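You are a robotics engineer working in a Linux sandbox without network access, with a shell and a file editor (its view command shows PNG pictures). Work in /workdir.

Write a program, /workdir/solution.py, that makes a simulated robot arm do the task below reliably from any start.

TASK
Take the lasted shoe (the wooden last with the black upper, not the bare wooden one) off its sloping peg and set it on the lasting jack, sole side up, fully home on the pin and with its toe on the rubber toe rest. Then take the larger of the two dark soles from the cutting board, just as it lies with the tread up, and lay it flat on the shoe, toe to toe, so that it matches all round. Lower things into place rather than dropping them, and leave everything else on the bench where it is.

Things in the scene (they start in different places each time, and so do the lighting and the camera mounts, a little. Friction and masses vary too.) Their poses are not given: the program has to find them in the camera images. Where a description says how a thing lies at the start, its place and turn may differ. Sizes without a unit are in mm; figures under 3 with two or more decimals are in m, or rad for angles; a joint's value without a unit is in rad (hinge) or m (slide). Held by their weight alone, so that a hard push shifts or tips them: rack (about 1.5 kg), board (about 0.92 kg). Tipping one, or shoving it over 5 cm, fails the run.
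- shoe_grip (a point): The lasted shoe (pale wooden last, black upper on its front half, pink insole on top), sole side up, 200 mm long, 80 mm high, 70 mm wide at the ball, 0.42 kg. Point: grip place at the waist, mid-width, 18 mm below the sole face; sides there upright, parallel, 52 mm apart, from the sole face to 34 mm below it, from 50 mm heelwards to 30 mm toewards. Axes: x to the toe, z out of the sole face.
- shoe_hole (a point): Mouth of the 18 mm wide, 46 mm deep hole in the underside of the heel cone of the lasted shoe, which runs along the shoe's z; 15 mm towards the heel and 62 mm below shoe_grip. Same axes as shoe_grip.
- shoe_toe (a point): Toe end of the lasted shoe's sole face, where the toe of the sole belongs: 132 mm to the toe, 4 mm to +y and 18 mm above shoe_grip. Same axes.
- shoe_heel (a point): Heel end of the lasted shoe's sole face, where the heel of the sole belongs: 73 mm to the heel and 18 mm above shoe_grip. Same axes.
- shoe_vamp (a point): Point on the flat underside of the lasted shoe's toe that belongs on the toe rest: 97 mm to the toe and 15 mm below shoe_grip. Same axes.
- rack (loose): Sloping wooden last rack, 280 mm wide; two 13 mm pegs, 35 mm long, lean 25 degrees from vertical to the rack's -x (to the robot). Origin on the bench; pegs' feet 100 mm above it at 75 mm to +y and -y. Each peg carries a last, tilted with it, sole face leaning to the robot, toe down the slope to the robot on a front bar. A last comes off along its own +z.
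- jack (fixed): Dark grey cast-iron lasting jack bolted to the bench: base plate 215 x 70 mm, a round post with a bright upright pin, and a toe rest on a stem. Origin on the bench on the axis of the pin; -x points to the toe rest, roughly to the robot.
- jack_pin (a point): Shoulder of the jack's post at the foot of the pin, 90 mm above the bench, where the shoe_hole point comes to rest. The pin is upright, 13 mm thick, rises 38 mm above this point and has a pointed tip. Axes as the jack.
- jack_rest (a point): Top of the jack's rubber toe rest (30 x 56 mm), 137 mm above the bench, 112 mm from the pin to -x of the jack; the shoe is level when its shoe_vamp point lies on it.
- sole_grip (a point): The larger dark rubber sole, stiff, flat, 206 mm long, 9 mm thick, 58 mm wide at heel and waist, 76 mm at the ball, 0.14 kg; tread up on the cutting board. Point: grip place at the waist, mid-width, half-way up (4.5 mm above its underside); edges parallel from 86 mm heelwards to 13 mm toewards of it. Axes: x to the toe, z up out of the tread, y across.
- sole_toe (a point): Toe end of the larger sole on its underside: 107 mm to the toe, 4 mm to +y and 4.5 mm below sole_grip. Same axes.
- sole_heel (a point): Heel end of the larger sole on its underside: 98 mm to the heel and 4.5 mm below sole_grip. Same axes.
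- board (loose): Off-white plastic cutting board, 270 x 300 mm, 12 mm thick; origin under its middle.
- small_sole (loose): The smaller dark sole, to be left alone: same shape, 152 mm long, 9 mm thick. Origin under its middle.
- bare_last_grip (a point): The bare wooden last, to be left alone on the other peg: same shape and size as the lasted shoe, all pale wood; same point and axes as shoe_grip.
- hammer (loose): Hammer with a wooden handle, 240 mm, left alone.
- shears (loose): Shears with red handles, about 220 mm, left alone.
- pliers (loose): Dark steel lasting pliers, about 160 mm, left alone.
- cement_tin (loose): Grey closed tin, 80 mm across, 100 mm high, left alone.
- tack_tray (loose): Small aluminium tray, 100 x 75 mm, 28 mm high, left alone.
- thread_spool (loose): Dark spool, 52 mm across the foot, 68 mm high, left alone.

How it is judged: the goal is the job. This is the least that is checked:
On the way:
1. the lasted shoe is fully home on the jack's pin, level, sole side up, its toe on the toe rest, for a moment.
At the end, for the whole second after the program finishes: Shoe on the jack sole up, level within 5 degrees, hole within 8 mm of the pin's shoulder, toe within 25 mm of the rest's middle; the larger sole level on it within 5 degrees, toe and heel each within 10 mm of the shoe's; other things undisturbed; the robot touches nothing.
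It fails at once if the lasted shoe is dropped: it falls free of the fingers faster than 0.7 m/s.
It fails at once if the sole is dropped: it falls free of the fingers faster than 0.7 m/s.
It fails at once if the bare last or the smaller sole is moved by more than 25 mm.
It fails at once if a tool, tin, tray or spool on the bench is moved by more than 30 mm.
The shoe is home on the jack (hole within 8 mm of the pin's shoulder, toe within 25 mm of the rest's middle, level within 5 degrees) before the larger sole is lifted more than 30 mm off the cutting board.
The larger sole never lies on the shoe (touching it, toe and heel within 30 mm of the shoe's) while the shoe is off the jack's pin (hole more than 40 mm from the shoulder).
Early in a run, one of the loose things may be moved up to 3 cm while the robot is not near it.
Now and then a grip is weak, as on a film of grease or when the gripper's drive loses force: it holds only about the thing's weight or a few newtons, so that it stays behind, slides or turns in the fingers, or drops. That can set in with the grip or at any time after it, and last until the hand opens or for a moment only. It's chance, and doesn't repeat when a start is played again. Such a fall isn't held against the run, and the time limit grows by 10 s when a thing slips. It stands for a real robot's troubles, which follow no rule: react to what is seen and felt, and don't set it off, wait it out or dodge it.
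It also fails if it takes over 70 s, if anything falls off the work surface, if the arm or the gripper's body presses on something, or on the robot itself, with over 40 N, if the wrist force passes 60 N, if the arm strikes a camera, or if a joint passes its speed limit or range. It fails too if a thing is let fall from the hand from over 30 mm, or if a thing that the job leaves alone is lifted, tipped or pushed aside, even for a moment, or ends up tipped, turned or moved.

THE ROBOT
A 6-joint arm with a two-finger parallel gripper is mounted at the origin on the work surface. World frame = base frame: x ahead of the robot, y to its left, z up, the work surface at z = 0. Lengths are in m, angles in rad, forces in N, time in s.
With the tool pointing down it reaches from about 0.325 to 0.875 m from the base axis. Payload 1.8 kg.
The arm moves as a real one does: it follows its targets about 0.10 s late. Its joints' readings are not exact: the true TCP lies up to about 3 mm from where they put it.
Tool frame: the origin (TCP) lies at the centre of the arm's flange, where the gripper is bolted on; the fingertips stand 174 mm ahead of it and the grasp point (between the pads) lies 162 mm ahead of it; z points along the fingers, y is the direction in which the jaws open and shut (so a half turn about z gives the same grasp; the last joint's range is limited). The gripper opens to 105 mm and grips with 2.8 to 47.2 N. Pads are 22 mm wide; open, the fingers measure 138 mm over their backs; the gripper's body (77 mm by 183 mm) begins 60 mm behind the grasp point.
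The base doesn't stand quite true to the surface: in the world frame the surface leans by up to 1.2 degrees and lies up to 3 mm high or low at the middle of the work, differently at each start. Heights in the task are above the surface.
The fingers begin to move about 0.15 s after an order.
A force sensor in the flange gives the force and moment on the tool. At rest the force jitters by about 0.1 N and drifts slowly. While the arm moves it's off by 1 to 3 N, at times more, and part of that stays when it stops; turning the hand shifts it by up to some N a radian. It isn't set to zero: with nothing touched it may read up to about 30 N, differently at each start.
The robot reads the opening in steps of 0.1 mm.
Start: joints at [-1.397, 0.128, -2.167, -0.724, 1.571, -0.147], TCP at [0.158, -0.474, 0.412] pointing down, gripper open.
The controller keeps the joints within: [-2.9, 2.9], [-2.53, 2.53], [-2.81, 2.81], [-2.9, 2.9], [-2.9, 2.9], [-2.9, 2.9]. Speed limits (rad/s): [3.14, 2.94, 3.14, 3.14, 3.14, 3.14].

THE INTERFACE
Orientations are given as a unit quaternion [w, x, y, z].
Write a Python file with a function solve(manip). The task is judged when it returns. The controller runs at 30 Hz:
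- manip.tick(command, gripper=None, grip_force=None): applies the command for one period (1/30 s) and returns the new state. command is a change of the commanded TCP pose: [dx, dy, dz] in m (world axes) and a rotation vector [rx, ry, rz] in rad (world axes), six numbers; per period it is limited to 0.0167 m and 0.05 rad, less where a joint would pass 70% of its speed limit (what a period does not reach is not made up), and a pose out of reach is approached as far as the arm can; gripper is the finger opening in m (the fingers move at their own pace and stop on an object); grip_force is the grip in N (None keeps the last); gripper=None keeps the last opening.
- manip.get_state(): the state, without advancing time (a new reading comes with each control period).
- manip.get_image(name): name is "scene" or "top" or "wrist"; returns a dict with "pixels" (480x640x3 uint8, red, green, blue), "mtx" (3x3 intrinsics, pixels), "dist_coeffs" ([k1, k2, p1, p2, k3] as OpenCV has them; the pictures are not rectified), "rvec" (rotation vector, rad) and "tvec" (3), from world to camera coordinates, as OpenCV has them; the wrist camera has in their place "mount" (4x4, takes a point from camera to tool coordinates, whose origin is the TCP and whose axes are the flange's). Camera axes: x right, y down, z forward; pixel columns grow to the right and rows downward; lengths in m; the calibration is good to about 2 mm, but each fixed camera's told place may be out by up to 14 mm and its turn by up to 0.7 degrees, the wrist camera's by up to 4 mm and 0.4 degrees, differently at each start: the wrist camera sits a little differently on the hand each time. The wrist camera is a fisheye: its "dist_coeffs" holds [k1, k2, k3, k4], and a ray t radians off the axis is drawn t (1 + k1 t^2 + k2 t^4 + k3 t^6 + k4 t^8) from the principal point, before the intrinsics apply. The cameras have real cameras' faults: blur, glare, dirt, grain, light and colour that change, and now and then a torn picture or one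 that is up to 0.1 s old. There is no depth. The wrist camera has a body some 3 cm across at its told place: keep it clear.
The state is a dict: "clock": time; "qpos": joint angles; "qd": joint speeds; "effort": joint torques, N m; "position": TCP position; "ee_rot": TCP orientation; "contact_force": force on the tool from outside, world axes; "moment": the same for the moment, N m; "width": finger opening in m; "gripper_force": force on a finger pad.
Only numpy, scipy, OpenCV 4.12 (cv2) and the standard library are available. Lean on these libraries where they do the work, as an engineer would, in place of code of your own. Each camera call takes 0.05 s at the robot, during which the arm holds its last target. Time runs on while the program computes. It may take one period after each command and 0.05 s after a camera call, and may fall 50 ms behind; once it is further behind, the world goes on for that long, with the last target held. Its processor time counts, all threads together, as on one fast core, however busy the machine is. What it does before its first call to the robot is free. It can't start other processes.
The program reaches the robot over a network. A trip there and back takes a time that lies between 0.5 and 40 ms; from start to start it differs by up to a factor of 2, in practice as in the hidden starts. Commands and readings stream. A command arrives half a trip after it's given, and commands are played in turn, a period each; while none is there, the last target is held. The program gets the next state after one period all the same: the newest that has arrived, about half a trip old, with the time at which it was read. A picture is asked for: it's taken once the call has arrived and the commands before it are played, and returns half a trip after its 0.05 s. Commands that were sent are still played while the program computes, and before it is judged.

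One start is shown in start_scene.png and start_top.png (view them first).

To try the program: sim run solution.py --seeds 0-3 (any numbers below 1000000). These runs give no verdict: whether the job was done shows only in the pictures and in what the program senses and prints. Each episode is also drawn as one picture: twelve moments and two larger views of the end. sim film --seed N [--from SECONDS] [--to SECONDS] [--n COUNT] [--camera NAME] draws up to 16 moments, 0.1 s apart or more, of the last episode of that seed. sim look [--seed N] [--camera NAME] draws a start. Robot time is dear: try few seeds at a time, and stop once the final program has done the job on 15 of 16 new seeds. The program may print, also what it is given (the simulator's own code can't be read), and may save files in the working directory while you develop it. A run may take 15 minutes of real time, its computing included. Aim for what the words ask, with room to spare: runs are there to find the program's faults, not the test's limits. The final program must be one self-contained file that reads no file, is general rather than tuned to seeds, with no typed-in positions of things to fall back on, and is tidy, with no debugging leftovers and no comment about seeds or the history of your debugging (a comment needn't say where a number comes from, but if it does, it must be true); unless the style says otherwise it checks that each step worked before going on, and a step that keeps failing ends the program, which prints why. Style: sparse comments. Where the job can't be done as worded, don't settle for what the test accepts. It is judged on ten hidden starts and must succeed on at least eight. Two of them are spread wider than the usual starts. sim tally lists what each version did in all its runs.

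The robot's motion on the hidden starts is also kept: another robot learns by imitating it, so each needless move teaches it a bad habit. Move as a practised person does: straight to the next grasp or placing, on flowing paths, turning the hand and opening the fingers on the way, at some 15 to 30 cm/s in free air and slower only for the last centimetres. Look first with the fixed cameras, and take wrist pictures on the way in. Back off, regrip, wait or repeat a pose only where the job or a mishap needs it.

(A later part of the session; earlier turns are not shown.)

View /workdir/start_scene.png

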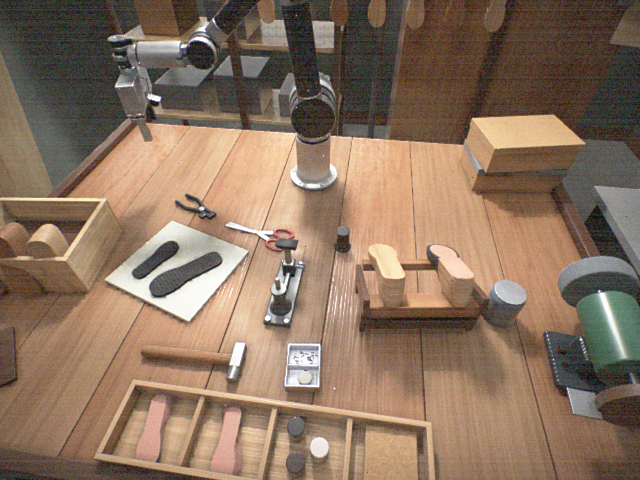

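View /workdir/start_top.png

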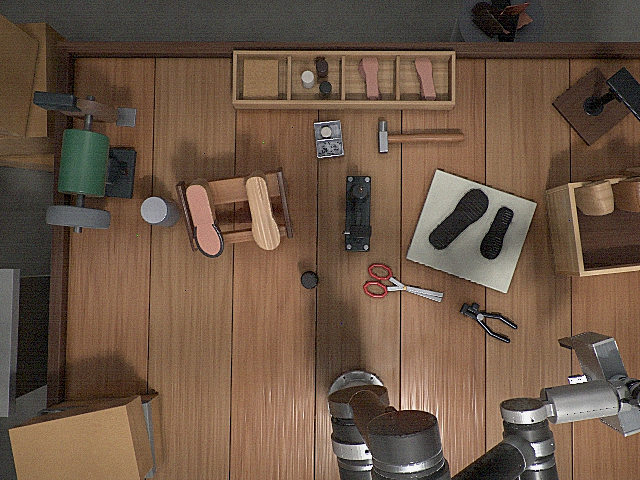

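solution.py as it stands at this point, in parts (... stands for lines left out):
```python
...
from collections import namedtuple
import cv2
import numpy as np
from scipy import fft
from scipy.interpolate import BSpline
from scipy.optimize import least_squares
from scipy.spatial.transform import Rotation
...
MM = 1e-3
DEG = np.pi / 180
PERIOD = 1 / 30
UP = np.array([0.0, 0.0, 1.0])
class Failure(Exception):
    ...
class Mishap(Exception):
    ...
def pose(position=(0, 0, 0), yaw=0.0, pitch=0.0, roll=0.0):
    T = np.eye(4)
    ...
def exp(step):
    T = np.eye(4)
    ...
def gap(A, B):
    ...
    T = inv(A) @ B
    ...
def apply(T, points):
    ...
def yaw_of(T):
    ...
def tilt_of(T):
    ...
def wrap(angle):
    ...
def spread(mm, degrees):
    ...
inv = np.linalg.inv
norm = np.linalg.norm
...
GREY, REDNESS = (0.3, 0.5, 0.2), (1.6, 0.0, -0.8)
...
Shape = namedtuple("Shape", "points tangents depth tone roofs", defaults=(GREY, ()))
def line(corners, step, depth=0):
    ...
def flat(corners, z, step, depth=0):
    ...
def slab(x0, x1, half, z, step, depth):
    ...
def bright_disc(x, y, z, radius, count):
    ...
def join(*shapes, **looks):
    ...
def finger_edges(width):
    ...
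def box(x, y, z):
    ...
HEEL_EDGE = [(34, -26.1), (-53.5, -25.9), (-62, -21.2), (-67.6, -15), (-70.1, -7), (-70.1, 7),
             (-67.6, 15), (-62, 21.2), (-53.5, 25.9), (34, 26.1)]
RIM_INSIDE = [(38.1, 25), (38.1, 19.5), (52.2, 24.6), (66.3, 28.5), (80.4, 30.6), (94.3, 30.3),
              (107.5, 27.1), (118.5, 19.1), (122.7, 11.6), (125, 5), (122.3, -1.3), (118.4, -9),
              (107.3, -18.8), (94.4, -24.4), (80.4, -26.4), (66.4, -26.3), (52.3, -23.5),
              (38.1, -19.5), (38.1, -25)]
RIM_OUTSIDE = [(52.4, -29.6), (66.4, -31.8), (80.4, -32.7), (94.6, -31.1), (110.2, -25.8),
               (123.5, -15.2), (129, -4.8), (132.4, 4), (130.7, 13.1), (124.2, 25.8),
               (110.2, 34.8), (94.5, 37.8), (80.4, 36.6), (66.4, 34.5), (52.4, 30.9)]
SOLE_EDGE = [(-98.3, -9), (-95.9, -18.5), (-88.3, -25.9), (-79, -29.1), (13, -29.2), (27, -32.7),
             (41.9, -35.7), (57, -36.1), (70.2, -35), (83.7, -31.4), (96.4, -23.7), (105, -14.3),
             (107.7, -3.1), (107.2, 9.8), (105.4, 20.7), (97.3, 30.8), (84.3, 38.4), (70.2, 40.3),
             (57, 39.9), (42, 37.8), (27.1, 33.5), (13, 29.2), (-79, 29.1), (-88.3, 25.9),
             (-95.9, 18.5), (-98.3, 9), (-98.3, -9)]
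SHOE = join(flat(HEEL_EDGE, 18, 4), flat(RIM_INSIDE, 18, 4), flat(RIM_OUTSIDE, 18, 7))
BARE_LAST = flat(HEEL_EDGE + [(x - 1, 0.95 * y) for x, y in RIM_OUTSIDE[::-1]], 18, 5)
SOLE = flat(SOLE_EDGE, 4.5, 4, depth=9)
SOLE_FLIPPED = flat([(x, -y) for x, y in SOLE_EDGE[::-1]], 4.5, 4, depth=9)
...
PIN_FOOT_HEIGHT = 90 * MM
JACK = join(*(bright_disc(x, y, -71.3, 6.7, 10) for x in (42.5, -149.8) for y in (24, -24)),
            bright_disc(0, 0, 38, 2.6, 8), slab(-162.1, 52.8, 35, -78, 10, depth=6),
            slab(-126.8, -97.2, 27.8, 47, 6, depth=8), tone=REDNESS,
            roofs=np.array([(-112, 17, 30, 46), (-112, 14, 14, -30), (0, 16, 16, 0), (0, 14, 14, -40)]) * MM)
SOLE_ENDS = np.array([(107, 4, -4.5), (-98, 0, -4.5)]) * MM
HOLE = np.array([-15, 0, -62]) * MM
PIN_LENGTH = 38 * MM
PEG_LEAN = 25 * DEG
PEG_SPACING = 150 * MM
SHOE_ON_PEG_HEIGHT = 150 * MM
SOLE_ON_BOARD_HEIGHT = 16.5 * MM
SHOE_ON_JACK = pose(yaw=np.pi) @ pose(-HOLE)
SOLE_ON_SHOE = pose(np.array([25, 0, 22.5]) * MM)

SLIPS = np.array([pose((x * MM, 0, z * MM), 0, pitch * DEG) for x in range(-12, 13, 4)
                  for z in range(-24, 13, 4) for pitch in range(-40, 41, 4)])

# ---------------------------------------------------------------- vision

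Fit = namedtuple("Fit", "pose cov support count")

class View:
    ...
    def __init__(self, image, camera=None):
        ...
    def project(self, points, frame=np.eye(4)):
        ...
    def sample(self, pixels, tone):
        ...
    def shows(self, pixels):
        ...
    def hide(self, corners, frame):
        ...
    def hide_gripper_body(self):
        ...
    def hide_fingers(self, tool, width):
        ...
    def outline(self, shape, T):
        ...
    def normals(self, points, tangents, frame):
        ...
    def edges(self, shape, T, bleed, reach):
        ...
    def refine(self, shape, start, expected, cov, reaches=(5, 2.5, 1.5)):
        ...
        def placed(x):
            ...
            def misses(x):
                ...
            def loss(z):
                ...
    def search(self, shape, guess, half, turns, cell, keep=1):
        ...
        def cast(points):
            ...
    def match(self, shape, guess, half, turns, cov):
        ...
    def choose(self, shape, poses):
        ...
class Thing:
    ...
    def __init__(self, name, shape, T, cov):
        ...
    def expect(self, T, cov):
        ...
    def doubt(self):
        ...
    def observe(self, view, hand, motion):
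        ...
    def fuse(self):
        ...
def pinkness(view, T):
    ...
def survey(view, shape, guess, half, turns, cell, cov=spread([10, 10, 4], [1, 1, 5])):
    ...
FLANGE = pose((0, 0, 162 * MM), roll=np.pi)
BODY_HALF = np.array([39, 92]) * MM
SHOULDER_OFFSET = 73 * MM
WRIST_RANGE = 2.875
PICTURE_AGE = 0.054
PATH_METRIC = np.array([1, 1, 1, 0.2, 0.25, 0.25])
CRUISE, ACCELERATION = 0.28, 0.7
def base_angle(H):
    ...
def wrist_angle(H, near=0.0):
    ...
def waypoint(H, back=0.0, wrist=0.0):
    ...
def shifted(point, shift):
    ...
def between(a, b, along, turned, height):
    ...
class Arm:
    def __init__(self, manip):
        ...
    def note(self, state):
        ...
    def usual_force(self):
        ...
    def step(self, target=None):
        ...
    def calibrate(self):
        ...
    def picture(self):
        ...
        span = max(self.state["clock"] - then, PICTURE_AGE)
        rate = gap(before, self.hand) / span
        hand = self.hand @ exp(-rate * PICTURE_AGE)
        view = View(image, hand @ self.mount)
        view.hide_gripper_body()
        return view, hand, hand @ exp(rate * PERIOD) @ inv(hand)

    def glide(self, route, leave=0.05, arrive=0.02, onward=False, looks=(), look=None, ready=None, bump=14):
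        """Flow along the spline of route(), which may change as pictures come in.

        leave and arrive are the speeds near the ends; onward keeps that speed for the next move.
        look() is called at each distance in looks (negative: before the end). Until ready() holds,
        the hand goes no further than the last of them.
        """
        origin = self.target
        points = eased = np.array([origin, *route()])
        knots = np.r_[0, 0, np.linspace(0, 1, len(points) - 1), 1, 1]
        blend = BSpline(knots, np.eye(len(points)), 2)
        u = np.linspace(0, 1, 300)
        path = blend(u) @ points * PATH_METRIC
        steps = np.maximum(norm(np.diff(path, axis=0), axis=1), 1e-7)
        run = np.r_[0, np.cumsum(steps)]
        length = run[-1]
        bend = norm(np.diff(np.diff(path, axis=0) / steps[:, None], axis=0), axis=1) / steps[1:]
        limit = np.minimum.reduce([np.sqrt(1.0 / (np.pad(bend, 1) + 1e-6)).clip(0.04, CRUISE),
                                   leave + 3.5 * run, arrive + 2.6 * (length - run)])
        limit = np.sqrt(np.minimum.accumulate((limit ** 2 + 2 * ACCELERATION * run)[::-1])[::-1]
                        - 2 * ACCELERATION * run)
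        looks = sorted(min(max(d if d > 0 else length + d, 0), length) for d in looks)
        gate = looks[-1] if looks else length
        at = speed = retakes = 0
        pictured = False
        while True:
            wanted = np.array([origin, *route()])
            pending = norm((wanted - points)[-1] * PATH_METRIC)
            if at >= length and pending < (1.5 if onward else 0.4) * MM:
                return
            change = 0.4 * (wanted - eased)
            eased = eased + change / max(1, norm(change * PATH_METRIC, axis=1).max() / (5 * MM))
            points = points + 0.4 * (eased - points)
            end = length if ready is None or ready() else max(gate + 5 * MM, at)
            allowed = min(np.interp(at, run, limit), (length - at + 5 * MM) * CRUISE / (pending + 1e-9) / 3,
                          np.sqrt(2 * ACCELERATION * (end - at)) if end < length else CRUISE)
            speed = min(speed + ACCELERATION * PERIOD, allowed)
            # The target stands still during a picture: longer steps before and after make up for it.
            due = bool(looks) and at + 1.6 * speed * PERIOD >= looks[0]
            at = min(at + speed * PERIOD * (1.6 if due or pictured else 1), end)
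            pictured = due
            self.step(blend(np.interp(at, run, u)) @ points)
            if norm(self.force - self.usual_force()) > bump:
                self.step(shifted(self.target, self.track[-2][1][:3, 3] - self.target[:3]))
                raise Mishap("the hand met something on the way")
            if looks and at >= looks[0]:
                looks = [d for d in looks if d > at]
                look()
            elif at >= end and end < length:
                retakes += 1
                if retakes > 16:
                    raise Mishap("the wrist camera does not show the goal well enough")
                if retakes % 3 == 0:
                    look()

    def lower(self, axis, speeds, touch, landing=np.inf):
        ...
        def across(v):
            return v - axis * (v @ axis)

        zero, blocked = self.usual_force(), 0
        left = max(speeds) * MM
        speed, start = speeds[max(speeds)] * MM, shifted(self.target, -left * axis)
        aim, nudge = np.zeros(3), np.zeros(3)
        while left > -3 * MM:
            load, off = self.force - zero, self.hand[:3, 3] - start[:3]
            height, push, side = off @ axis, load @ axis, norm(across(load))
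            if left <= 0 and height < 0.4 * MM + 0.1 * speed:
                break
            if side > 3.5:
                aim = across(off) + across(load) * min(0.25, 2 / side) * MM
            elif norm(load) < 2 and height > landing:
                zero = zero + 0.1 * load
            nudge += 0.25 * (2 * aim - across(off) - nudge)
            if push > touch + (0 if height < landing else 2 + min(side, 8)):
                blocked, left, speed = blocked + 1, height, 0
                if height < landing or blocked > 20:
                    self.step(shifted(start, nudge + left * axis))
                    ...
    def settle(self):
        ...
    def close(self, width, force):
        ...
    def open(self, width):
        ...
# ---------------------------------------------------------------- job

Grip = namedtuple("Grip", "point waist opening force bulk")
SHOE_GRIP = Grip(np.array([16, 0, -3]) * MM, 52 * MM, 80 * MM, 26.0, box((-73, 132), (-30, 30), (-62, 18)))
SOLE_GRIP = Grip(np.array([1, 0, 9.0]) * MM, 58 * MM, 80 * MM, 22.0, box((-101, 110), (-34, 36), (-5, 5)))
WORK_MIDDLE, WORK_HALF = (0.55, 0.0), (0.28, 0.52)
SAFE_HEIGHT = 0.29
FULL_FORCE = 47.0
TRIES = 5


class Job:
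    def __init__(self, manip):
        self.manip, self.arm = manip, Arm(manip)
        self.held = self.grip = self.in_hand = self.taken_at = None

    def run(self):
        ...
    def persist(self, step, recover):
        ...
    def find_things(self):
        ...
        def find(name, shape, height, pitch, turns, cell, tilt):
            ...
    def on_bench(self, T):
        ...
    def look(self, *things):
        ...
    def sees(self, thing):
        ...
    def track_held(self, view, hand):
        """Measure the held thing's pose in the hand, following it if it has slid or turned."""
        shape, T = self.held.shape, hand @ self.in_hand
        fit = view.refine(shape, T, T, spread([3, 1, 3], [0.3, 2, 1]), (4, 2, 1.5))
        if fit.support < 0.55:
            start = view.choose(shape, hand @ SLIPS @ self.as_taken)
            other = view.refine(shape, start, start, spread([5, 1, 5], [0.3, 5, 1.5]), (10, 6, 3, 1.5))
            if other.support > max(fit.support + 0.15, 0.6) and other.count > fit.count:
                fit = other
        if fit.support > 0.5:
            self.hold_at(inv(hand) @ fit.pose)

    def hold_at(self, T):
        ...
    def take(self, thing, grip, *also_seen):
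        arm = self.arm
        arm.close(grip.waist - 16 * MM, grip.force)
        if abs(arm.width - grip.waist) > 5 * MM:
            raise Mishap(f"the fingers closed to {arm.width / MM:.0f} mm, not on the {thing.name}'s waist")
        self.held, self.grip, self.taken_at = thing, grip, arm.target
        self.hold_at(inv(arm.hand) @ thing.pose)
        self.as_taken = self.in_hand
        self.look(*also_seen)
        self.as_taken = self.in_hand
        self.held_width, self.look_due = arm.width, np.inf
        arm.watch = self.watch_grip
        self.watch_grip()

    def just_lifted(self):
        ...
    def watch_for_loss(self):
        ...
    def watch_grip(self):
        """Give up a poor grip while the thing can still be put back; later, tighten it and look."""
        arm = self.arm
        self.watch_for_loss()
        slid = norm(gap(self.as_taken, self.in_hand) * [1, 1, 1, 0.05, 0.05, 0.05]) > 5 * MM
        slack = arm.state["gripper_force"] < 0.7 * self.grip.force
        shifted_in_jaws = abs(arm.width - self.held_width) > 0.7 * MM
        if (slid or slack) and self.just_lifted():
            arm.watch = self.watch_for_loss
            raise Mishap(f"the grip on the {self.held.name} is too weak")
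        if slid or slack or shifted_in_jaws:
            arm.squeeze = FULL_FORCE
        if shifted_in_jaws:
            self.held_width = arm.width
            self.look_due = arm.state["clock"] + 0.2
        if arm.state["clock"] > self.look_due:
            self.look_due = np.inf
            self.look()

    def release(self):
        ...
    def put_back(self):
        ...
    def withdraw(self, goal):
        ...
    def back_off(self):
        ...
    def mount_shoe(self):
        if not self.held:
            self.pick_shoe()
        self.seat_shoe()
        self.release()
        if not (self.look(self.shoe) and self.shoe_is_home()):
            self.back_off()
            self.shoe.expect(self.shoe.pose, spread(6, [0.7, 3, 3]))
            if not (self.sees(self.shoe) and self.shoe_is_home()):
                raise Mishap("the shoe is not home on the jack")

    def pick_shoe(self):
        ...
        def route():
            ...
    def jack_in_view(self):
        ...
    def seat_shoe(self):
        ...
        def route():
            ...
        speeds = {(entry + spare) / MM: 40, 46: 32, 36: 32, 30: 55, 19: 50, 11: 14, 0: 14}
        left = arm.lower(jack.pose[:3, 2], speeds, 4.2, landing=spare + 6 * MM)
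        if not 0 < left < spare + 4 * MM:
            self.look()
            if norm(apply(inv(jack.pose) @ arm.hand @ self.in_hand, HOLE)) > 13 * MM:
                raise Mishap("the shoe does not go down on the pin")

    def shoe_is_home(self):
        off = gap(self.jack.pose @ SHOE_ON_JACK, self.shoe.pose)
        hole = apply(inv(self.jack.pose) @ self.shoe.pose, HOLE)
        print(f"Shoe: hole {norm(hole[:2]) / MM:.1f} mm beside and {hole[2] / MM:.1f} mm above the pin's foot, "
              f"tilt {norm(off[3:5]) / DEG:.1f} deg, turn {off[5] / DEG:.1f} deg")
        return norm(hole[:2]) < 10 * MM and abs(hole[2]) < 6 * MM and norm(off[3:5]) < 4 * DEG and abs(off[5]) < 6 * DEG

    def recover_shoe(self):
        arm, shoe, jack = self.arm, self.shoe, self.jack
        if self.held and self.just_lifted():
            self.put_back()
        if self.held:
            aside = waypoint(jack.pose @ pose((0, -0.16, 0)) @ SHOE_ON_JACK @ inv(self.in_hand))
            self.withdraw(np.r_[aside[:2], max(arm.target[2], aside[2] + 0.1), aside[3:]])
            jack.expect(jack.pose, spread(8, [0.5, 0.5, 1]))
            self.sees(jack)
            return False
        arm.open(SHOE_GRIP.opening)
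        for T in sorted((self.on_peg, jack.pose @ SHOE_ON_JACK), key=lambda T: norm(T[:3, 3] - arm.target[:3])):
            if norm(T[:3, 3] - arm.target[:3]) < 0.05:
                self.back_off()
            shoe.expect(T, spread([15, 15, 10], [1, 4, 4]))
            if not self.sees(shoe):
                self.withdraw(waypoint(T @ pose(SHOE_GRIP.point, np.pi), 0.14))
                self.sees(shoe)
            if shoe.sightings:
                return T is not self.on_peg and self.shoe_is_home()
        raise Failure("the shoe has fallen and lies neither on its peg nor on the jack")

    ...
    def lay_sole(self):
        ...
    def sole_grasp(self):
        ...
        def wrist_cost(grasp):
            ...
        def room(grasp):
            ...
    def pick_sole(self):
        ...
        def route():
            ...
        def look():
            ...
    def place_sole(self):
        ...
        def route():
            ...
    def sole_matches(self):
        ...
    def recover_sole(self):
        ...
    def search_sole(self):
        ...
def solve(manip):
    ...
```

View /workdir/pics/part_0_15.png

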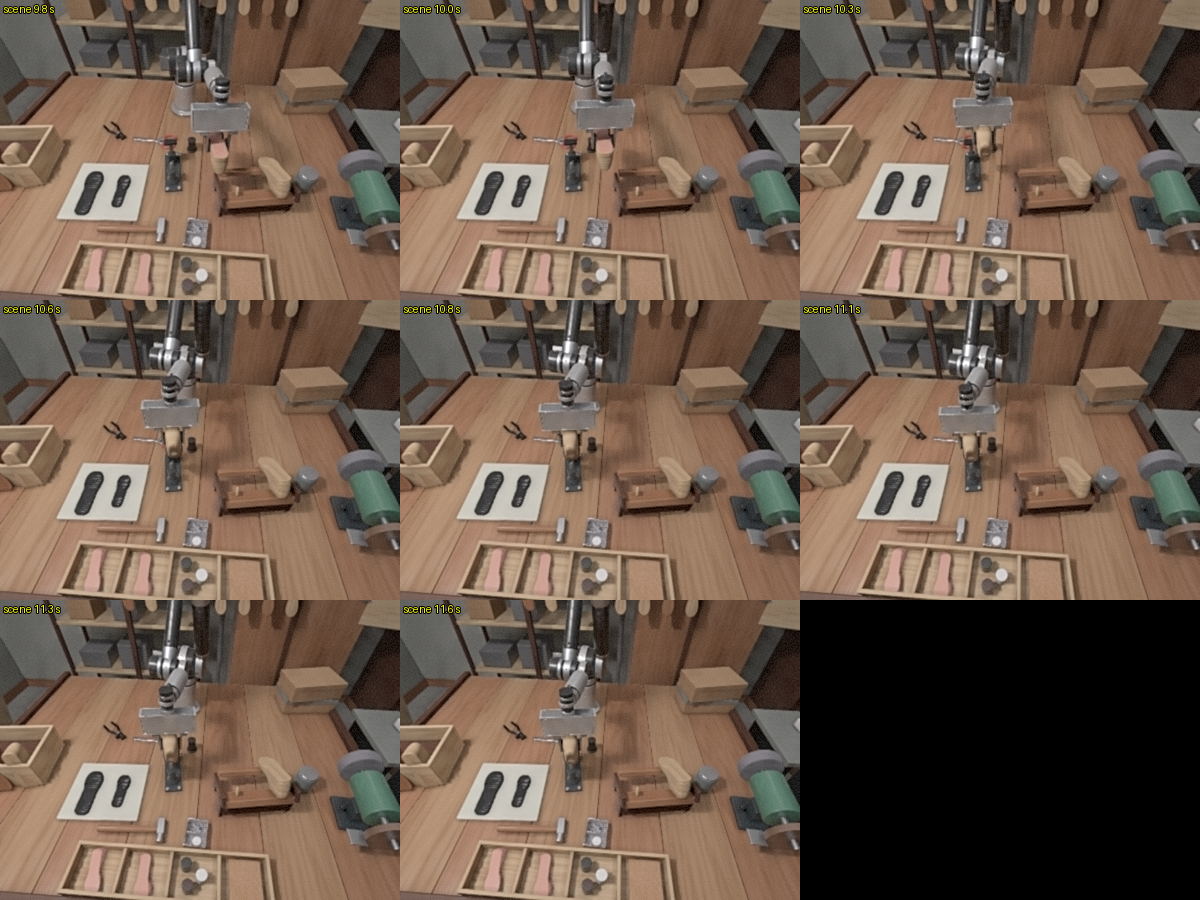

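```bash
cd /workdir && cp solution.py bak1.py && python3 - <<'E'
s=open('solution.py').read()
def rep(a,b):
    global s
    assert s.count(a)==1,a
    s=s.replace(a,b)
rep("""            if push > touch + (0 if height < landing else 2 + min(side, 8)):
                blocked, left, speed = blocked + 1, height, 0
                if height < landing or blocked > 20:
""","""            knocked = norm(load) > 22
            if knocked or push > touch + (0 if height < landing else 2 + min(side, 8)):
                blocked, left, speed = blocked + 1, height, 0
                if knocked or height < landing or blocked > 20:
""")
rep("""        self.held = self.grip = self.in_hand = self.taken_at = None
""","""        self.held = self.grip = self.in_hand = self.as_taken = self.taken_at = None
        self.held_support = self.held_width = self.look_due = None
        self.hanging = False
""")
rep("""        if fit.support > 0.5:
            self.hold_at(inv(hand) @ fit.pose)
""","""        self.held_support.append(fit.support)
        if fit.support > 0.5:
            self.hold_at(inv(hand) @ fit.pose)

    def misses(self):
        \"\"\"How many pictures in a row have not shown the held thing as the earlier ones did.\"\"\"
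        return int(np.argmax(np.array(self.held_support[::-1]) >= 0.55 * max(self.held_support)))
""")
rep("""        self.held, self.grip, self.taken_at = thing, grip, arm.target
""","""        self.held, self.grip, self.taken_at = thing, grip, arm.target
        self.held_support, self.hanging = [], False
""")
rep("""        if (slid or slack) and self.just_lifted():
            arm.watch = self.watch_for_loss
            raise Mishap(f"the grip on the {self.held.name} is too weak")
        if slid or slack or shifted_in_jaws:
            arm.squeeze = FULL_FORCE
        if shifted_in_jaws:
            self.held_width = arm.width
            self.look_due = arm.state["clock"] + 0.2
        if arm.state["clock"] > self.look_due:
""","""        misses = self.misses() if self.held is self.shoe else 0
        if (slid or slack) and self.just_lifted():
            arm.watch = self.watch_for_loss
            raise Mishap(f"the grip on the {self.held.name} is too weak")
        if slid or slack or shifted_in_jaws or misses:
            arm.squeeze = FULL_FORCE
        if misses > 2:
            arm.watch, self.hanging = self.watch_for_loss, True
            raise Mishap("the shoe has swung toe down in the fingers")
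        if slack or shifted_in_jaws:
            self.held_width = arm.width
            self.look_due = min(self.look_due, arm.state["clock"] + 0.2)
        if misses or arm.state["clock"] > self.look_due:
""")
rep("""        self.seat_shoe()
        self.release()
""","""        if self.hanging:
            self.seat_toe_first()
        else:
            self.seat_shoe()
        self.release()
""")
rep("""    def shoe_is_home(self):
""","""    def seat_toe_first(self):
        \"\"\"Prop the toe of a hanging shoe on the rest, turn the hand back on it, then lower the heel.\"\"\"
        arm, jack = self.arm, self.jack
        start, up, zero = arm.target, jack.pose[:3, 2], arm.usual_force()

        def let_it_pivot():
            self.watch_for_loss()
            if norm(arm.force - zero) > 7:
                arm.squeeze = PIVOT_FORCE

        def hand_for(hole, pitch, in_hand):
            return jack.pose @ pose(hole, np.pi, pitch) @ pose(-HOLE) @ inv(in_hand)

        propped = hand_for(np.array([10, 0, 78]) * MM, 35 * DEG, self.as_taken)
        swung = waypoint(propped @ pose(pitch=80 * DEG))
        arm.glide(lambda: [between(start, swung, 0.3, 0.8, start[2]), shifted(swung, 0.1 * up),
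                           shifted(swung, 0.05 * up)], leave=0.1, arrive=0.06, onward=True)
        arm.watch = let_it_pivot
        arm.glide(lambda: [shifted(swung, 0.02 * up), swung], leave=0.05, arrive=0.03, top=0.05, bump=25)
        arm.glide(lambda: [(swung + waypoint(propped)) / 2, waypoint(propped)], top=0.12, bump=25)
        for _ in range(2):
            arm.settle()
            if not any(self.look() and not self.misses() for _ in range(3)):
                raise Mishap("the shoe has not turned back in the fingers")
            over_pin = waypoint(hand_for((PIN_LENGTH + 5 * MM) * UP, 20 * DEG, self.in_hand))
            arm.glide(lambda: [(arm.target + over_pin) / 2, over_pin], top=0.05, bump=25)
        self.taken_at = arm.target
        way = arm.target[:3] - hand_for((0, 0, 0), 0, self.in_hand)[:3, 3]
        left = arm.lower(way / norm(way), {norm(way) / MM + 4: 18, 0: 12}, 9.0, landing=10 * MM)
        if left > 12 * MM:
            raise Mishap("the shoe does not go down on the pin")

    def shoe_is_home(self):
""")
rep("""        self.taken_at = arm.target
        way =""","""        way =""")
rep("""            aside = waypoint(jack.pose @ pose((0, -0.16, 0)) @ SHOE_ON_JACK @ inv(self.in_hand))
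            self.withdraw(np.r_[aside[:2], max(arm.target[2], aside[2] + 0.1), aside[3:]])
""","""            side = -np.sign(gap(jack.pose, self.on_peg)[1])
            aside = waypoint(jack.pose @ pose((0, 0.14 * side, 0)) @ SHOE_ON_JACK @ inv(self.as_taken))
            height = max(arm.target[2], aside[2] + (0.19 if self.hanging else 0.1))
            self.withdraw(np.r_[aside[:2], height, aside[3:]])
""")
rep("""FULL_FORCE = 47.0
""","""FULL_FORCE, PIVOT_FORCE = 47.0, 12.0
""")
rep("""    def glide(self, route, leave=0.05, arrive=0.02, onward=False, looks=(), look=None, ready=None, bump=14):
""","""    def glide(self, route, leave=0.05, arrive=0.02, top=CRUISE, onward=False,
              looks=(), look=None, ready=None, bump=14):
""")
rep(".clip(0.04, CRUISE),",".clip(0.04, top),")
rep("""            arm.glide(lambda: [(arm.target + over_pin) / 2, over_pin], top=0.05, bump=25)
""","""            move(over_pin, 0.05)
""")
rep("""        arm.glide(lambda: [shifted(swung, 0.02 * up), swung], leave=0.05, arrive=0.03, top=0.05, bump=25)
        arm.glide(lambda: [(swung + waypoint(propped)) / 2, waypoint(propped)], top=0.12, bump=25)
""","""        move(swung, 0.05)
        move(waypoint(propped), 0.14)
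""")
rep("""        propped = hand_for(np""","""        def move(goal, speed):
            route = [(arm.target + goal) / 2, goal]
            arm.glide(lambda: route, top=speed, bump=25)

        propped = hand_for(np""")
open('solution.py','w').write(s)
E
cat > chk.py <<'E'
from solution import *
np.set_printoptions(suppress=True,precision=1)
g=inv(pose(SHOE_GRIP.point,np.pi)); J=pose((.53,0,.09))
S=J@pose(np.array([10,0,78])*MM,np.pi,35*DEG)@pose(-HOLE)
print('vamp',apply(S,np.array([97,0,-15])*MM)*1e3,'toe',apply(S,np.array([132,0,18])*MM)*1e3,'rest',530-112,137)
H=S@inv(g);print(H[:3,3]*1e3,H[:3,2]*100,np.degrees(waypoint(H)[3:]))
H2=H@pose(pitch=80*DEG);print(H2[:3,2]*100,np.degrees(waypoint(H2)[3:]))
E
python3 chk.py; grep -n "" mock.py | head -80
```

```text
vamp [421.3   0.  142.3] toe [373.7   0.  149.2] rest 418 137
[480.8   0.  198.5] [-57.4   0.   81.9] [ -0. -35.   0.]
[70.7 -0.  70.7] [-0. 45.  0.]
1:import solution as S,sys,io,contextlib
2:from solution import *
3:np.set_printoptions(suppress=True,linewidth=200,precision=0)
4:def cloud(x,y,z,d=6):
5:    g=[np.linspace(a,b,max(2,int((b-a)/d)+1)) for a,b in(x,y,z)];P=np.stack(np.meshgrid(*g),-1).reshape(-1,3);lo,hi=np.array([x,y,z]).T
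6:    return P[((P==lo)|(P==hi)).any(1)]*MM
7:LAST=[((-70,40),(-26,26),(-20,18)),((-50,20),(-20,20),(-62,-20)),((40,130),(-33,37),(-16,18))]
8:def dist(P,T,boxes):
9:    Q=apply(inv(T),P)/MM;return min(norm(np.maximum(np.maximum(np.array(b)[:,0]-Q,Q-np.array(b)[:,1]),0),axis=1).min() for b in boxes)
10:BODY=np.vstack([cloud((-38,38),(-92,92),(60,130),12),cloud((55,85),(-32,-2),(126,156),15)]);SH=np.vstack([cloud(*b,10) for b in LAST]);SO=cloud((-98,107),(-33,36),(-4.5,4.5),10)
11:FING=np.vstack([cloud((-12,12),y,(-12,60),12) for y in((-56,-40),(40,56))])
12:class M:
13:    def __init__(s,seed,fault=None):
14:        r=s.r=np.random.default_rng(seed);u=r.uniform;s.t=0;s.fault=fault
15:        s.cmd=pose((.158,-.474,.412),-1.25,0,np.pi);s.q=[s.cmd]*3;s.w=.105;s.g=[.105]*5;s.held=None;s.force=20
16:        s.T={'jack':pose((u(.52,.7),u(-.09,.12),.09),u(-10,38)*DEG)};jy=s.T['jack'][1,3]
17:        rack=pose((u(.47,.58),jy+u(.23,.4),0),u(-15,32)*DEG);s.far=r.random()<.5;sg=1 if s.far else -1
18:        s.T['shoe'],s.bare=[rack@pose((0,k*.075,.15),np.pi,PEG_LEAN) for k in(sg,-sg)];s.rack=rack
19:        s.T['sole']=pose((u(.47,.59),min(jy-u(.17,.35),-.19),.0165),(u(-38,18)+180*(r.random()<.5))*DEG);s.cl={};s.log=[];s.n=0
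20:    def hand(s): return s.q[0]@inv(FLANGE)
21:    def get_state(s):
22:        T=s.q[0];q=Rotation.from_matrix(T[:3,:3]).as_quat();F=np.zeros(3)
23:        if s.held:
24:            o=s.hand()@s.ih;sup=s.T['jack']@SHOE_ON_JACK if s.held=='shoe' else s.T['shoe']@SOLE_ON_SHOE
25:            if norm(o[:2,3]-sup[:2,3])<.02: F[2]=max(0,sup[2,3]-o[2,3])*6000
26:        weak=s.fault=='weak'+str(s.held) and s.ht>3
27:        return dict(clock=s.t,position=T[:3,3],ee_rot=np.roll(q,1),contact_force=F,width=s.w,gripper_force=(5 if weak else s.force) if s.held else 0)
28:    def get_image(s,n): s.t+=.06;return dict(mount=np.eye(4),mtx=np.eye(3),dist_coeffs=np.zeros(4),pixels=np.zeros((8,8,3),np.uint8))
29:    def tick(s,c,g,f):
30:        s.t+=PERIOD;T=s.cmd.copy();T[:3,3]+=c[:3];T[:3,:3]=Rotation.from_rotvec(c[3:]).as_matrix()@T[:3,:3];s.cmd=T;s.q=s.q[1:]+[T];s.force=f or s.force
31:        s.g=s.g[1:]+[s.g[-1] if g is None else g];w=s.w+np.clip(s.g[0]-s.w,-.006,.006);H=s.hand()
32:        if s.held:
33:            s.ht+=1;s.T[s.held]=H@s.ih
34:            if s.fault=='turn'+s.held and s.ht==35: s.ih=pose((0,0,0),0,-25*DEG)@s.ih;s.fault=None
35:            if s.fault=='drop'+s.held and s.ht==45: s.T['sole']=pose((H[0,3],H[1,3]-.05,.0045),yaw_of(s.T['sole'])+.4);s.held=s.fault=None
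36:            elif w>s.w:
37:                if s.fault=='weak'+s.held: s.fault=None
38:                s.held=None
39:            else: w=s.w
40:        elif w<s.w:
41:            for n,W in(('sole',.058),('shoe',.052)):
42:                if norm((s.T[n][:3,3]-H[:3,3])*[.3,.3,1])<.021 and w<=W<s.w: s.held,w,s.ih,s.ht=n,W,inv(H)@s.T[n],0;break
43:        s.w=w;s.log.append((s.t,H,norm(c[:3]),norm(c[3:])));s.n+=1
44:        if s.n%2==0:
45:            def cl(k,v): s.cl[k]=min(s.cl.get(k,99),v)
46:            P=apply(H,np.vstack([BODY,FING]));B=apply(H,BODY)
47:            cl('hand-bare',dist(P,s.bare,LAST))
48:            if s.held!='shoe': cl('body-shoe',dist(B,s.T['shoe'],LAST))
49:            if s.held!='shoe' and norm(H[:2,3]-s.T['shoe'][:2,3])>.07: cl('fing-shoe',dist(P,s.T['shoe'],LAST))
50:            if s.held:
51:                O=apply(s.T[s.held],SH if s.held=='shoe' else SO);cl('obj-bare',dist(O,s.bare,LAST))
52:                if s.held=='sole' and norm(s.T['sole'][:2,3]-s.T['shoe'][:2,3])>.05: cl('sole-shoe',dist(O,s.T['shoe'],LAST))
53:                if s.held=='shoe' and norm(s.T['shoe'][:2,3]-(s.T['jack']@SHOE_ON_JACK)[:2,3])>.008: cl('shoe-jack',dist(O,s.T['jack'],[((-7,7),(-7,7),(0,38)),((-127,-97),(-28,28),(0,47))]))
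54:                if s.held=='shoe':
55:                    cl('shoe-rack',dist(O,s.rack,[((-100,90),(-142,-128),(0,120)),((-100,90),(128,142),(0,120))]))
56:                    if not hasattr(s,'peg'): s.peg=s.T['shoe']
57:                    h=apply(inv(s.peg)@s.T['shoe'],HOLE)-HOLE
58:                    if h[2]<.038 and norm(h[:2])<.02 and norm(s.T['shoe'][:2,3]-s.peg[:2,3])<.04: cl('peg',2.5-norm(h[:2])/MM)
59:        return s.get_state()
60:def find(j):
61:    m=j.manip
62:    for n,sh in(('sole',SOLE),('shoe',SHOE),('jack',JACK)): setattr(j,n,Thing(n,sh,pose(np.r_[m.r.normal(0,.01,2),0])@m.T[n],spread(18,1)))
63:    j.on_peg=j.shoe.pose;j.last_in_way=np.bool_(m.far);j.bare=m.bare;global CUR;CUR=m
64:def obs(t,view,hand,motion):
65:    T=CUR.T[t.name]
66:    if norm(T[:3,3]-t.pose[:3,3])>.06: return False
67:    t.sightings.append((T,spread(.2+12*norm(hand[:3,3]-T[:3,3]),.3),np.zeros(6)));t.fuse();return True
68:def srch(j): j.sole.expect(CUR.T['sole'],spread(8,1));return True
69:Job.find_things=find;Thing.observe=obs;Job.track_held=lambda j,v,h:CUR.held and j.hold_at(CUR.ih);Arm.calibrate=lambda a:setattr(a,'mount',np.eye(4));View.hide=lambda *a:0;Job.search_sole=srch
70:if __name__=='__main__':
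71:  worst={}
72:  for seed in range(int(sys.argv[1]),int(sys.argv[2])):
73:    m=M(seed,sys.argv[3] if len(sys.argv)>3 else None);o=io.StringIO()
74:    with contextlib.redirect_stdout(o): solve(m)
75:    e=gap(m.T['shoe']@SOLE_ON_SHOE,m.T['sole']);ev=[l for l in o.getvalue().splitlines() if l[:4] not in('Shoe','Sole','Done')]
76:    q6=max(abs(wrist_angle(l[1])) for l in m.log)
77:    print(seed,'far' if m.far else 'near','%.1fs'%m.t,e*[1e3,1e3,1e3,57,57,57],'q6 %.2f'%q6,'step %.3f %.3f'%(max(l[2] for l in m.log),max(l[3] for l in m.log)),{k:round(v) for k,v in m.cl.items() if v<(14 if k!='peg' else 0)},ev)
```

```bash
cd /workdir && python3 - <<'E'
s=open('solution.py').read()
def rep(a,b):
    global s
    assert s.count(a)==1,a
    s=s.replace(a,b)
rep("for x in range(-12, 13, 4)","for x in range(-48, 13, 4)")
rep("""        if fit.support < 0.55:
            start""","""        if fit.support < 0.8 * max(self.held_support, default=0.7):
            start""")
rep("if other.support > max(fit.support + 0.15, 0.6) and other.count > fit.count:","if other.support > max(fit.support + 0.15, 0.6) and other.count > 0.7 * fit.count:")
open('solution.py','w').write(s)
m=open('mock.py').read()
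m=m.replace("Job.track_held=lambda j,v,h:CUR.held and j.hold_at(CUR.ih)","Job.track_held=th")
m=m.replace("def srch(j)","""def th(j,v,h):
    if CUR.fault=='hang' and CUR.held=='shoe' and CUR.ht>35 and not getattr(j,'_p',0):
        if j.hanging and h[0,2]<-.3: j._p=1
        else: j.held_support.append(.2);return
    j.held_support.append(.9)
    if CUR.held: j.hold_at(CUR.ih)
def srch(j)""")
open('mock.py','w').write(m)
E
export OMP_NUM_THREADS=1; python3 mock.py 0 3; python3 mock.py 0 3 hang
cat > mk.sh <<'E'
cat solution.py harness.py > dev.py
cat dev.py - > f1.py <<'F'
_n=[0,0]
def _FAULT(m,g,f):
    j=_J[0]
    if j.held and j.held.name=='shoe' and not j.just_lifted() or _n[0]:
        _n[0]+=1
        if 22<_n[0]<37: return 2.8
    return f
_VERB=True
F
cat dev.py - > f4.py <<'F'
_n=[0,0]
def _FAULT(m,g,f):
    j=_J[0]
    if j.held and j.held.name=='shoe' and not j.just_lifted() or _n[0]:
        _n[0]+=1
        if not j.held: _n[1]=1
        if 30<_n[0] and not _n[1]: return 3.6
    return f
_VERB=True
F
E
sh mk.sh
```

```text
0 near 19.6s [-0.  0. -1.  0.  0.  0.] q6 2.28 step 0.015 0.048 {} []
1 near 25.7s [ 0.  0. -1. -0.  0. -0.] q6 2.88 step 0.015 0.048 {} ['18.9 s: the sole does not match the shoe']
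2 far 18.9s [ 0.  0. -1.  0. -0. -0.] q6 2.41 step 0.015 0.048 {} []
0 near 35.5s [-0.  0. -1. -0. -0.  0.] q6 2.28 step 0.015 0.048 {'shoe-jack': 0} ['6.9 s: the shoe has swung toe down in the fingers', '20.2 s: the shoe is not home on the jack']
1 near 41.9s [ 0.  0. -1.  0.  0.  0.] q6 2.88 step 0.015 0.048 {'shoe-jack': 0} ['7.3 s: the shoe has swung toe down in the fingers', '20.4 s: the shoe is not home on the jack', '35.1 s: the sole does not match the shoe']
2 far 34.6s [ 0.  0. -1.  0. -0. -0.] q6 2.41 step 0.015 0.048 {'shoe-jack': 0} ['7.5 s: the shoe has swung toe down in the fingers', '20.9 s: the shoe is not home on the jack']
```

```bash
cd /workdir && sim run f1.py --seeds 15 2>&1 | cut -c1-220
```

```text
seed 15: ran (30.42 s, 0.71 s of it while the program computed)
  peaks (forces smoothed over 0.04 s; joint_speed as a share of its limit): {'wrist_N': 8.67, 'joint_speed': 0.47}
  printed:
      2.64 #2 shoe ok s0.67 n95 [ 611.6  254.   150.4 -171.7   24.9    0.1] -> [ 611.4  254.5  150.4 -171.8   25.     0.1] d7.3 22ms
      2.64 #2 jack ok s0.78 n92 [536.2   5.9 117.    9.6  -0.1   0.5] -> [536.3   6.5 118.2   9.7  -0.1   0.3] d5.7 23ms
      3.30 #3 shoe ok s0.82 n77 [ 608.1  253.6  148.8 -172.2   25.    -0.2] -> [ 609.   253.9  149.3 -172.    25.    -0. ] d4.3 24ms
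      3.30 #3 jack ok s0.80 n45 [533.4   9.7 122.4   8.4   0.2   0.4] -> [534.6   6.4 119.2   9.1   0.    0.3] d5.0 12ms
      3.80 #4 shoe ok s0.81 n114 [ 607.   255.8  148.2 -171.    24.9    0.4] -> [ 607.3  254.8  149.  -171.4   24.8    0.3] d3.0 15ms
      3.80 #4 jack ok s0.65 n32 [533.6  13.2 118.5   8.8   0.2   0.1] -> [534.4   8.1 118.8   9.1   0.    0.3] d4.3 29ms
      4.19 #5 shoe ok s0.98 n102 [ 606.   254.1  149.9 -172.    24.9   -0.2] -> [ 606.4  254.   149.5 -171.7   24.9    0.1] d2.2 15ms
      4.19 #5 jack ok s0.86 n31 [531.8  10.  118.3   9.5  -0.1   0.1] -> [534.    8.9 118.8   9.1   0.    0.2] d3.9 11ms
      5.09 lower left 0.0 Fmax [0.8 0.7 1.2] took 0.5 at [593.6 251.1 141. ] from [587.1 251.2 153.7]
      5.55 #6 held s0.87 n52 [  15.8    0.     2.2 -179.8   -0.4    0. ] 11ms err [ 1.2 -1.9  0.3]
      5.95 #7 held s0.87 n53 [  15.7    0.     1.8 -179.8   -0.3    0. ] 11ms err [ 3.5  0.3 -3.8]
      6.92 #8 held s0.87 n53 [  15.1    0.     0.8 -179.6   -0.5    0. ] 17ms err [ 2.  19.3  2.5]
      6.92 #8 jack ok s0.69 n42 [534.4   6.3 114.    9.3   0.4   0.3] -> [534.4   8.2 117.5   9.2   0.1   0.3] d3.3 37ms
      6.95 TIGHTEN 0.051947999999999994 2.8005076199769974
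      7.24 #9 held s0.31 n29 [  15.1    0.     0.8 -179.6   -0.5    0. ] 107ms err [ 3.1 14.3  5.9]
      7.39 #10 held s0.35 n24 [  15.1    0.     0.8 -179.6   -0.5    0. ] 119ms err [1.9 7.2 4.7]
      7.56 #11 held s0.36 n27 [  15.1    0.     0.8 -179.6   -0.5    0. ] 99ms err [1.4 4.8 4. ]
    7.7 s: the shoe has swung toe down in the fingers
      9.31 #12 held s0.32 n25 [  15.1    0.     0.8 -179.6   -0.5    0. ] 102ms err [-0. -0.  0.]
      9.31 #12 jack NO s0.30 n14 [533.7  22.1 119.8   9.2   0.1   0.3] -> [534.4   8.2 117.5   9.2   0.1   0.3] d8.0 7ms
      9.43 #13 held s0.32 n25 [  15.1    0.     0.8 -179.6   -0.5    0. ] 73ms err [ 0.2 -0.1  0.4]
      9.43 #13 jack NO s0.00 n0 [536.9  25.7 117.5   9.2   0.1   0.3] -> [534.4   8.2 117.5   9.2   0.1   0.3] d8.0 7ms
      9.49 #14 held s0.32 n25 [  15.1    0.     0.8 -179.6   -0.5    0. ] 102ms err [ 0.2 -0.1  0.5]
      9.49 #14 jack NO s0.26 n12 [533.7  22.5 119.3   9.4   0.1   0.3] -> [534.4   8.2 117.5   9.2   0.1   0.3] d8.0 12ms
      15.49 #15 held s0.37 n28 [  15.1    0.     0.8 -179.6   -0.5    0. ] 127ms err [0.1 2.5 0.6]
      15.61 #16 held s0.78 n47 [   3.     0.    -9.5 -179.3  -11.9    0. ] 107ms err [0.2 1.1 0.8]
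      16.36 #17 held s0.73 n44 [   2.9    0.    -9.5 -179.3  -11.6    0. ] 11ms err [-0.4 -1.4  0.8]
      19.46 lower left 0.0 Fmax [5.4 1.9 6.1] took 3.0 at [519.2   5.1 157.4] from [492.4   1.1 190.2]
      19.82 #18 shoe NO s0.44 n24 [ 516.7    4.8  149.3 -170.9   19.8   -0.3] -> [ 526.6    6.3  150.8 -170.9   20.    -0.3] d3.0 31ms
      20.65 #19 shoe NO s0.45 n41 [ 536.1    7.5  147.6 -174.1   18.7   -0.4] -> [ 526.6    6.3  150.8 -170.9   20.    -0.3] d6.0 12ms
      20.71 #20 shoe NO s0.42 n40 [ 539.1    7.8  147.6 -175.2   17.8   -0.7] -> [ 526.6    6.3  150.8 -170.9   20.    -0.3] d6.0 11ms
      20.77 #21 shoe NO s0.41 n39 [ 537.7    7.7  150.  -174.3   18.1   -0.4] -> [ 526.6    6.3  150.8 -170.9   20.    -0.3] d6.0 11ms
    20.8 s: the shoe is not home on the jack
      20.87 #22 shoe ok s1.00 n82 [ 522.8    5.5  147.6 -171.6   -0.4   -0.3] -> [ 522.3    5.5  148.2 -171.6   -0.4   -0.3] d5.6 16ms
    Shoe: hole 2.4 mm beside and -1.4 mm above the pin's foot, tilt 0.3 deg, turn -0.8 deg
      22.26 #23 sole ok s1.00 n104 [ 625.3 -314.1   10.3 -178.7   -0.2   -0.2] -> [ 625.3 -313.4   12.5 -178.7   -0.2   -0.2] d4.7 20ms
      22.72 #24 sole ok s1.00 n118 [ 628.1 -315.9    9.6 -178.2   -0.2   -0.2] -> [ 627.8 -315.6   10.4 -178.4   -0.2   -0.2] d2.8 11ms
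      23.15 #25 sole ok s1.00 n95 [ 628.6 -315.9    7.3 -178.4   -0.2   -0.2] -> [ 628.3 -315.9    8.4 -178.4   -0.2   -0.2] d1.7 12ms
      23.98 lower left 0.0 Fmax [0.6 0.7 0.7] took 0.7 at [ 627.3 -316.    18.9] from [ 627.2 -315.9   30.1]
      24.42 #26 held s0.81 n66 [   1.5    0.    -9.8 -179.8   -0.5    0. ] 8ms err [ 0.3 -0.2  0.2]
      24.74 #27 held s0.83 n67 [   1.7    0.    -9.8 -179.8   -0.4    0. ] 12ms err [ 2.  -1.9 -8.3]
      26.17 #28 held s0.25 n26 [   1.8    0.   -10.  -179.7   -0.7    0. ] 112ms err [  5.7 -23.3   2.6]
      26.79 #29 held s0.83 n67 [   1.6    0.    -9.8 -179.7   -0.5    0. ] 7ms err [ 2.7 -6.4  9.2]
      28.02 lower left 3.2 Fmax [3.9 0.5 8.9] took 1.0 at [496.8   1.4 180.7] from [496.1   1.4 195.5]
      29.12 #30 sole ok s0.99 n105 [ 498.1    1.9  171.3 -171.8    0.4   -0.2] -> [ 498.2    1.9  171.2 -171.8    0.3   -0.2] d1.6 12ms
    Sole: toe 0.7 mm and heel 0.9 mm from the shoe's, tilt 0.4 deg
    Done: the shoe is home on the jack and the sole lies on it.
    log 981313 inway False q6 [-34.4   9.5]
seed 15 drawn, picture: /workdir/pics/film_36_15.png
1 run
```

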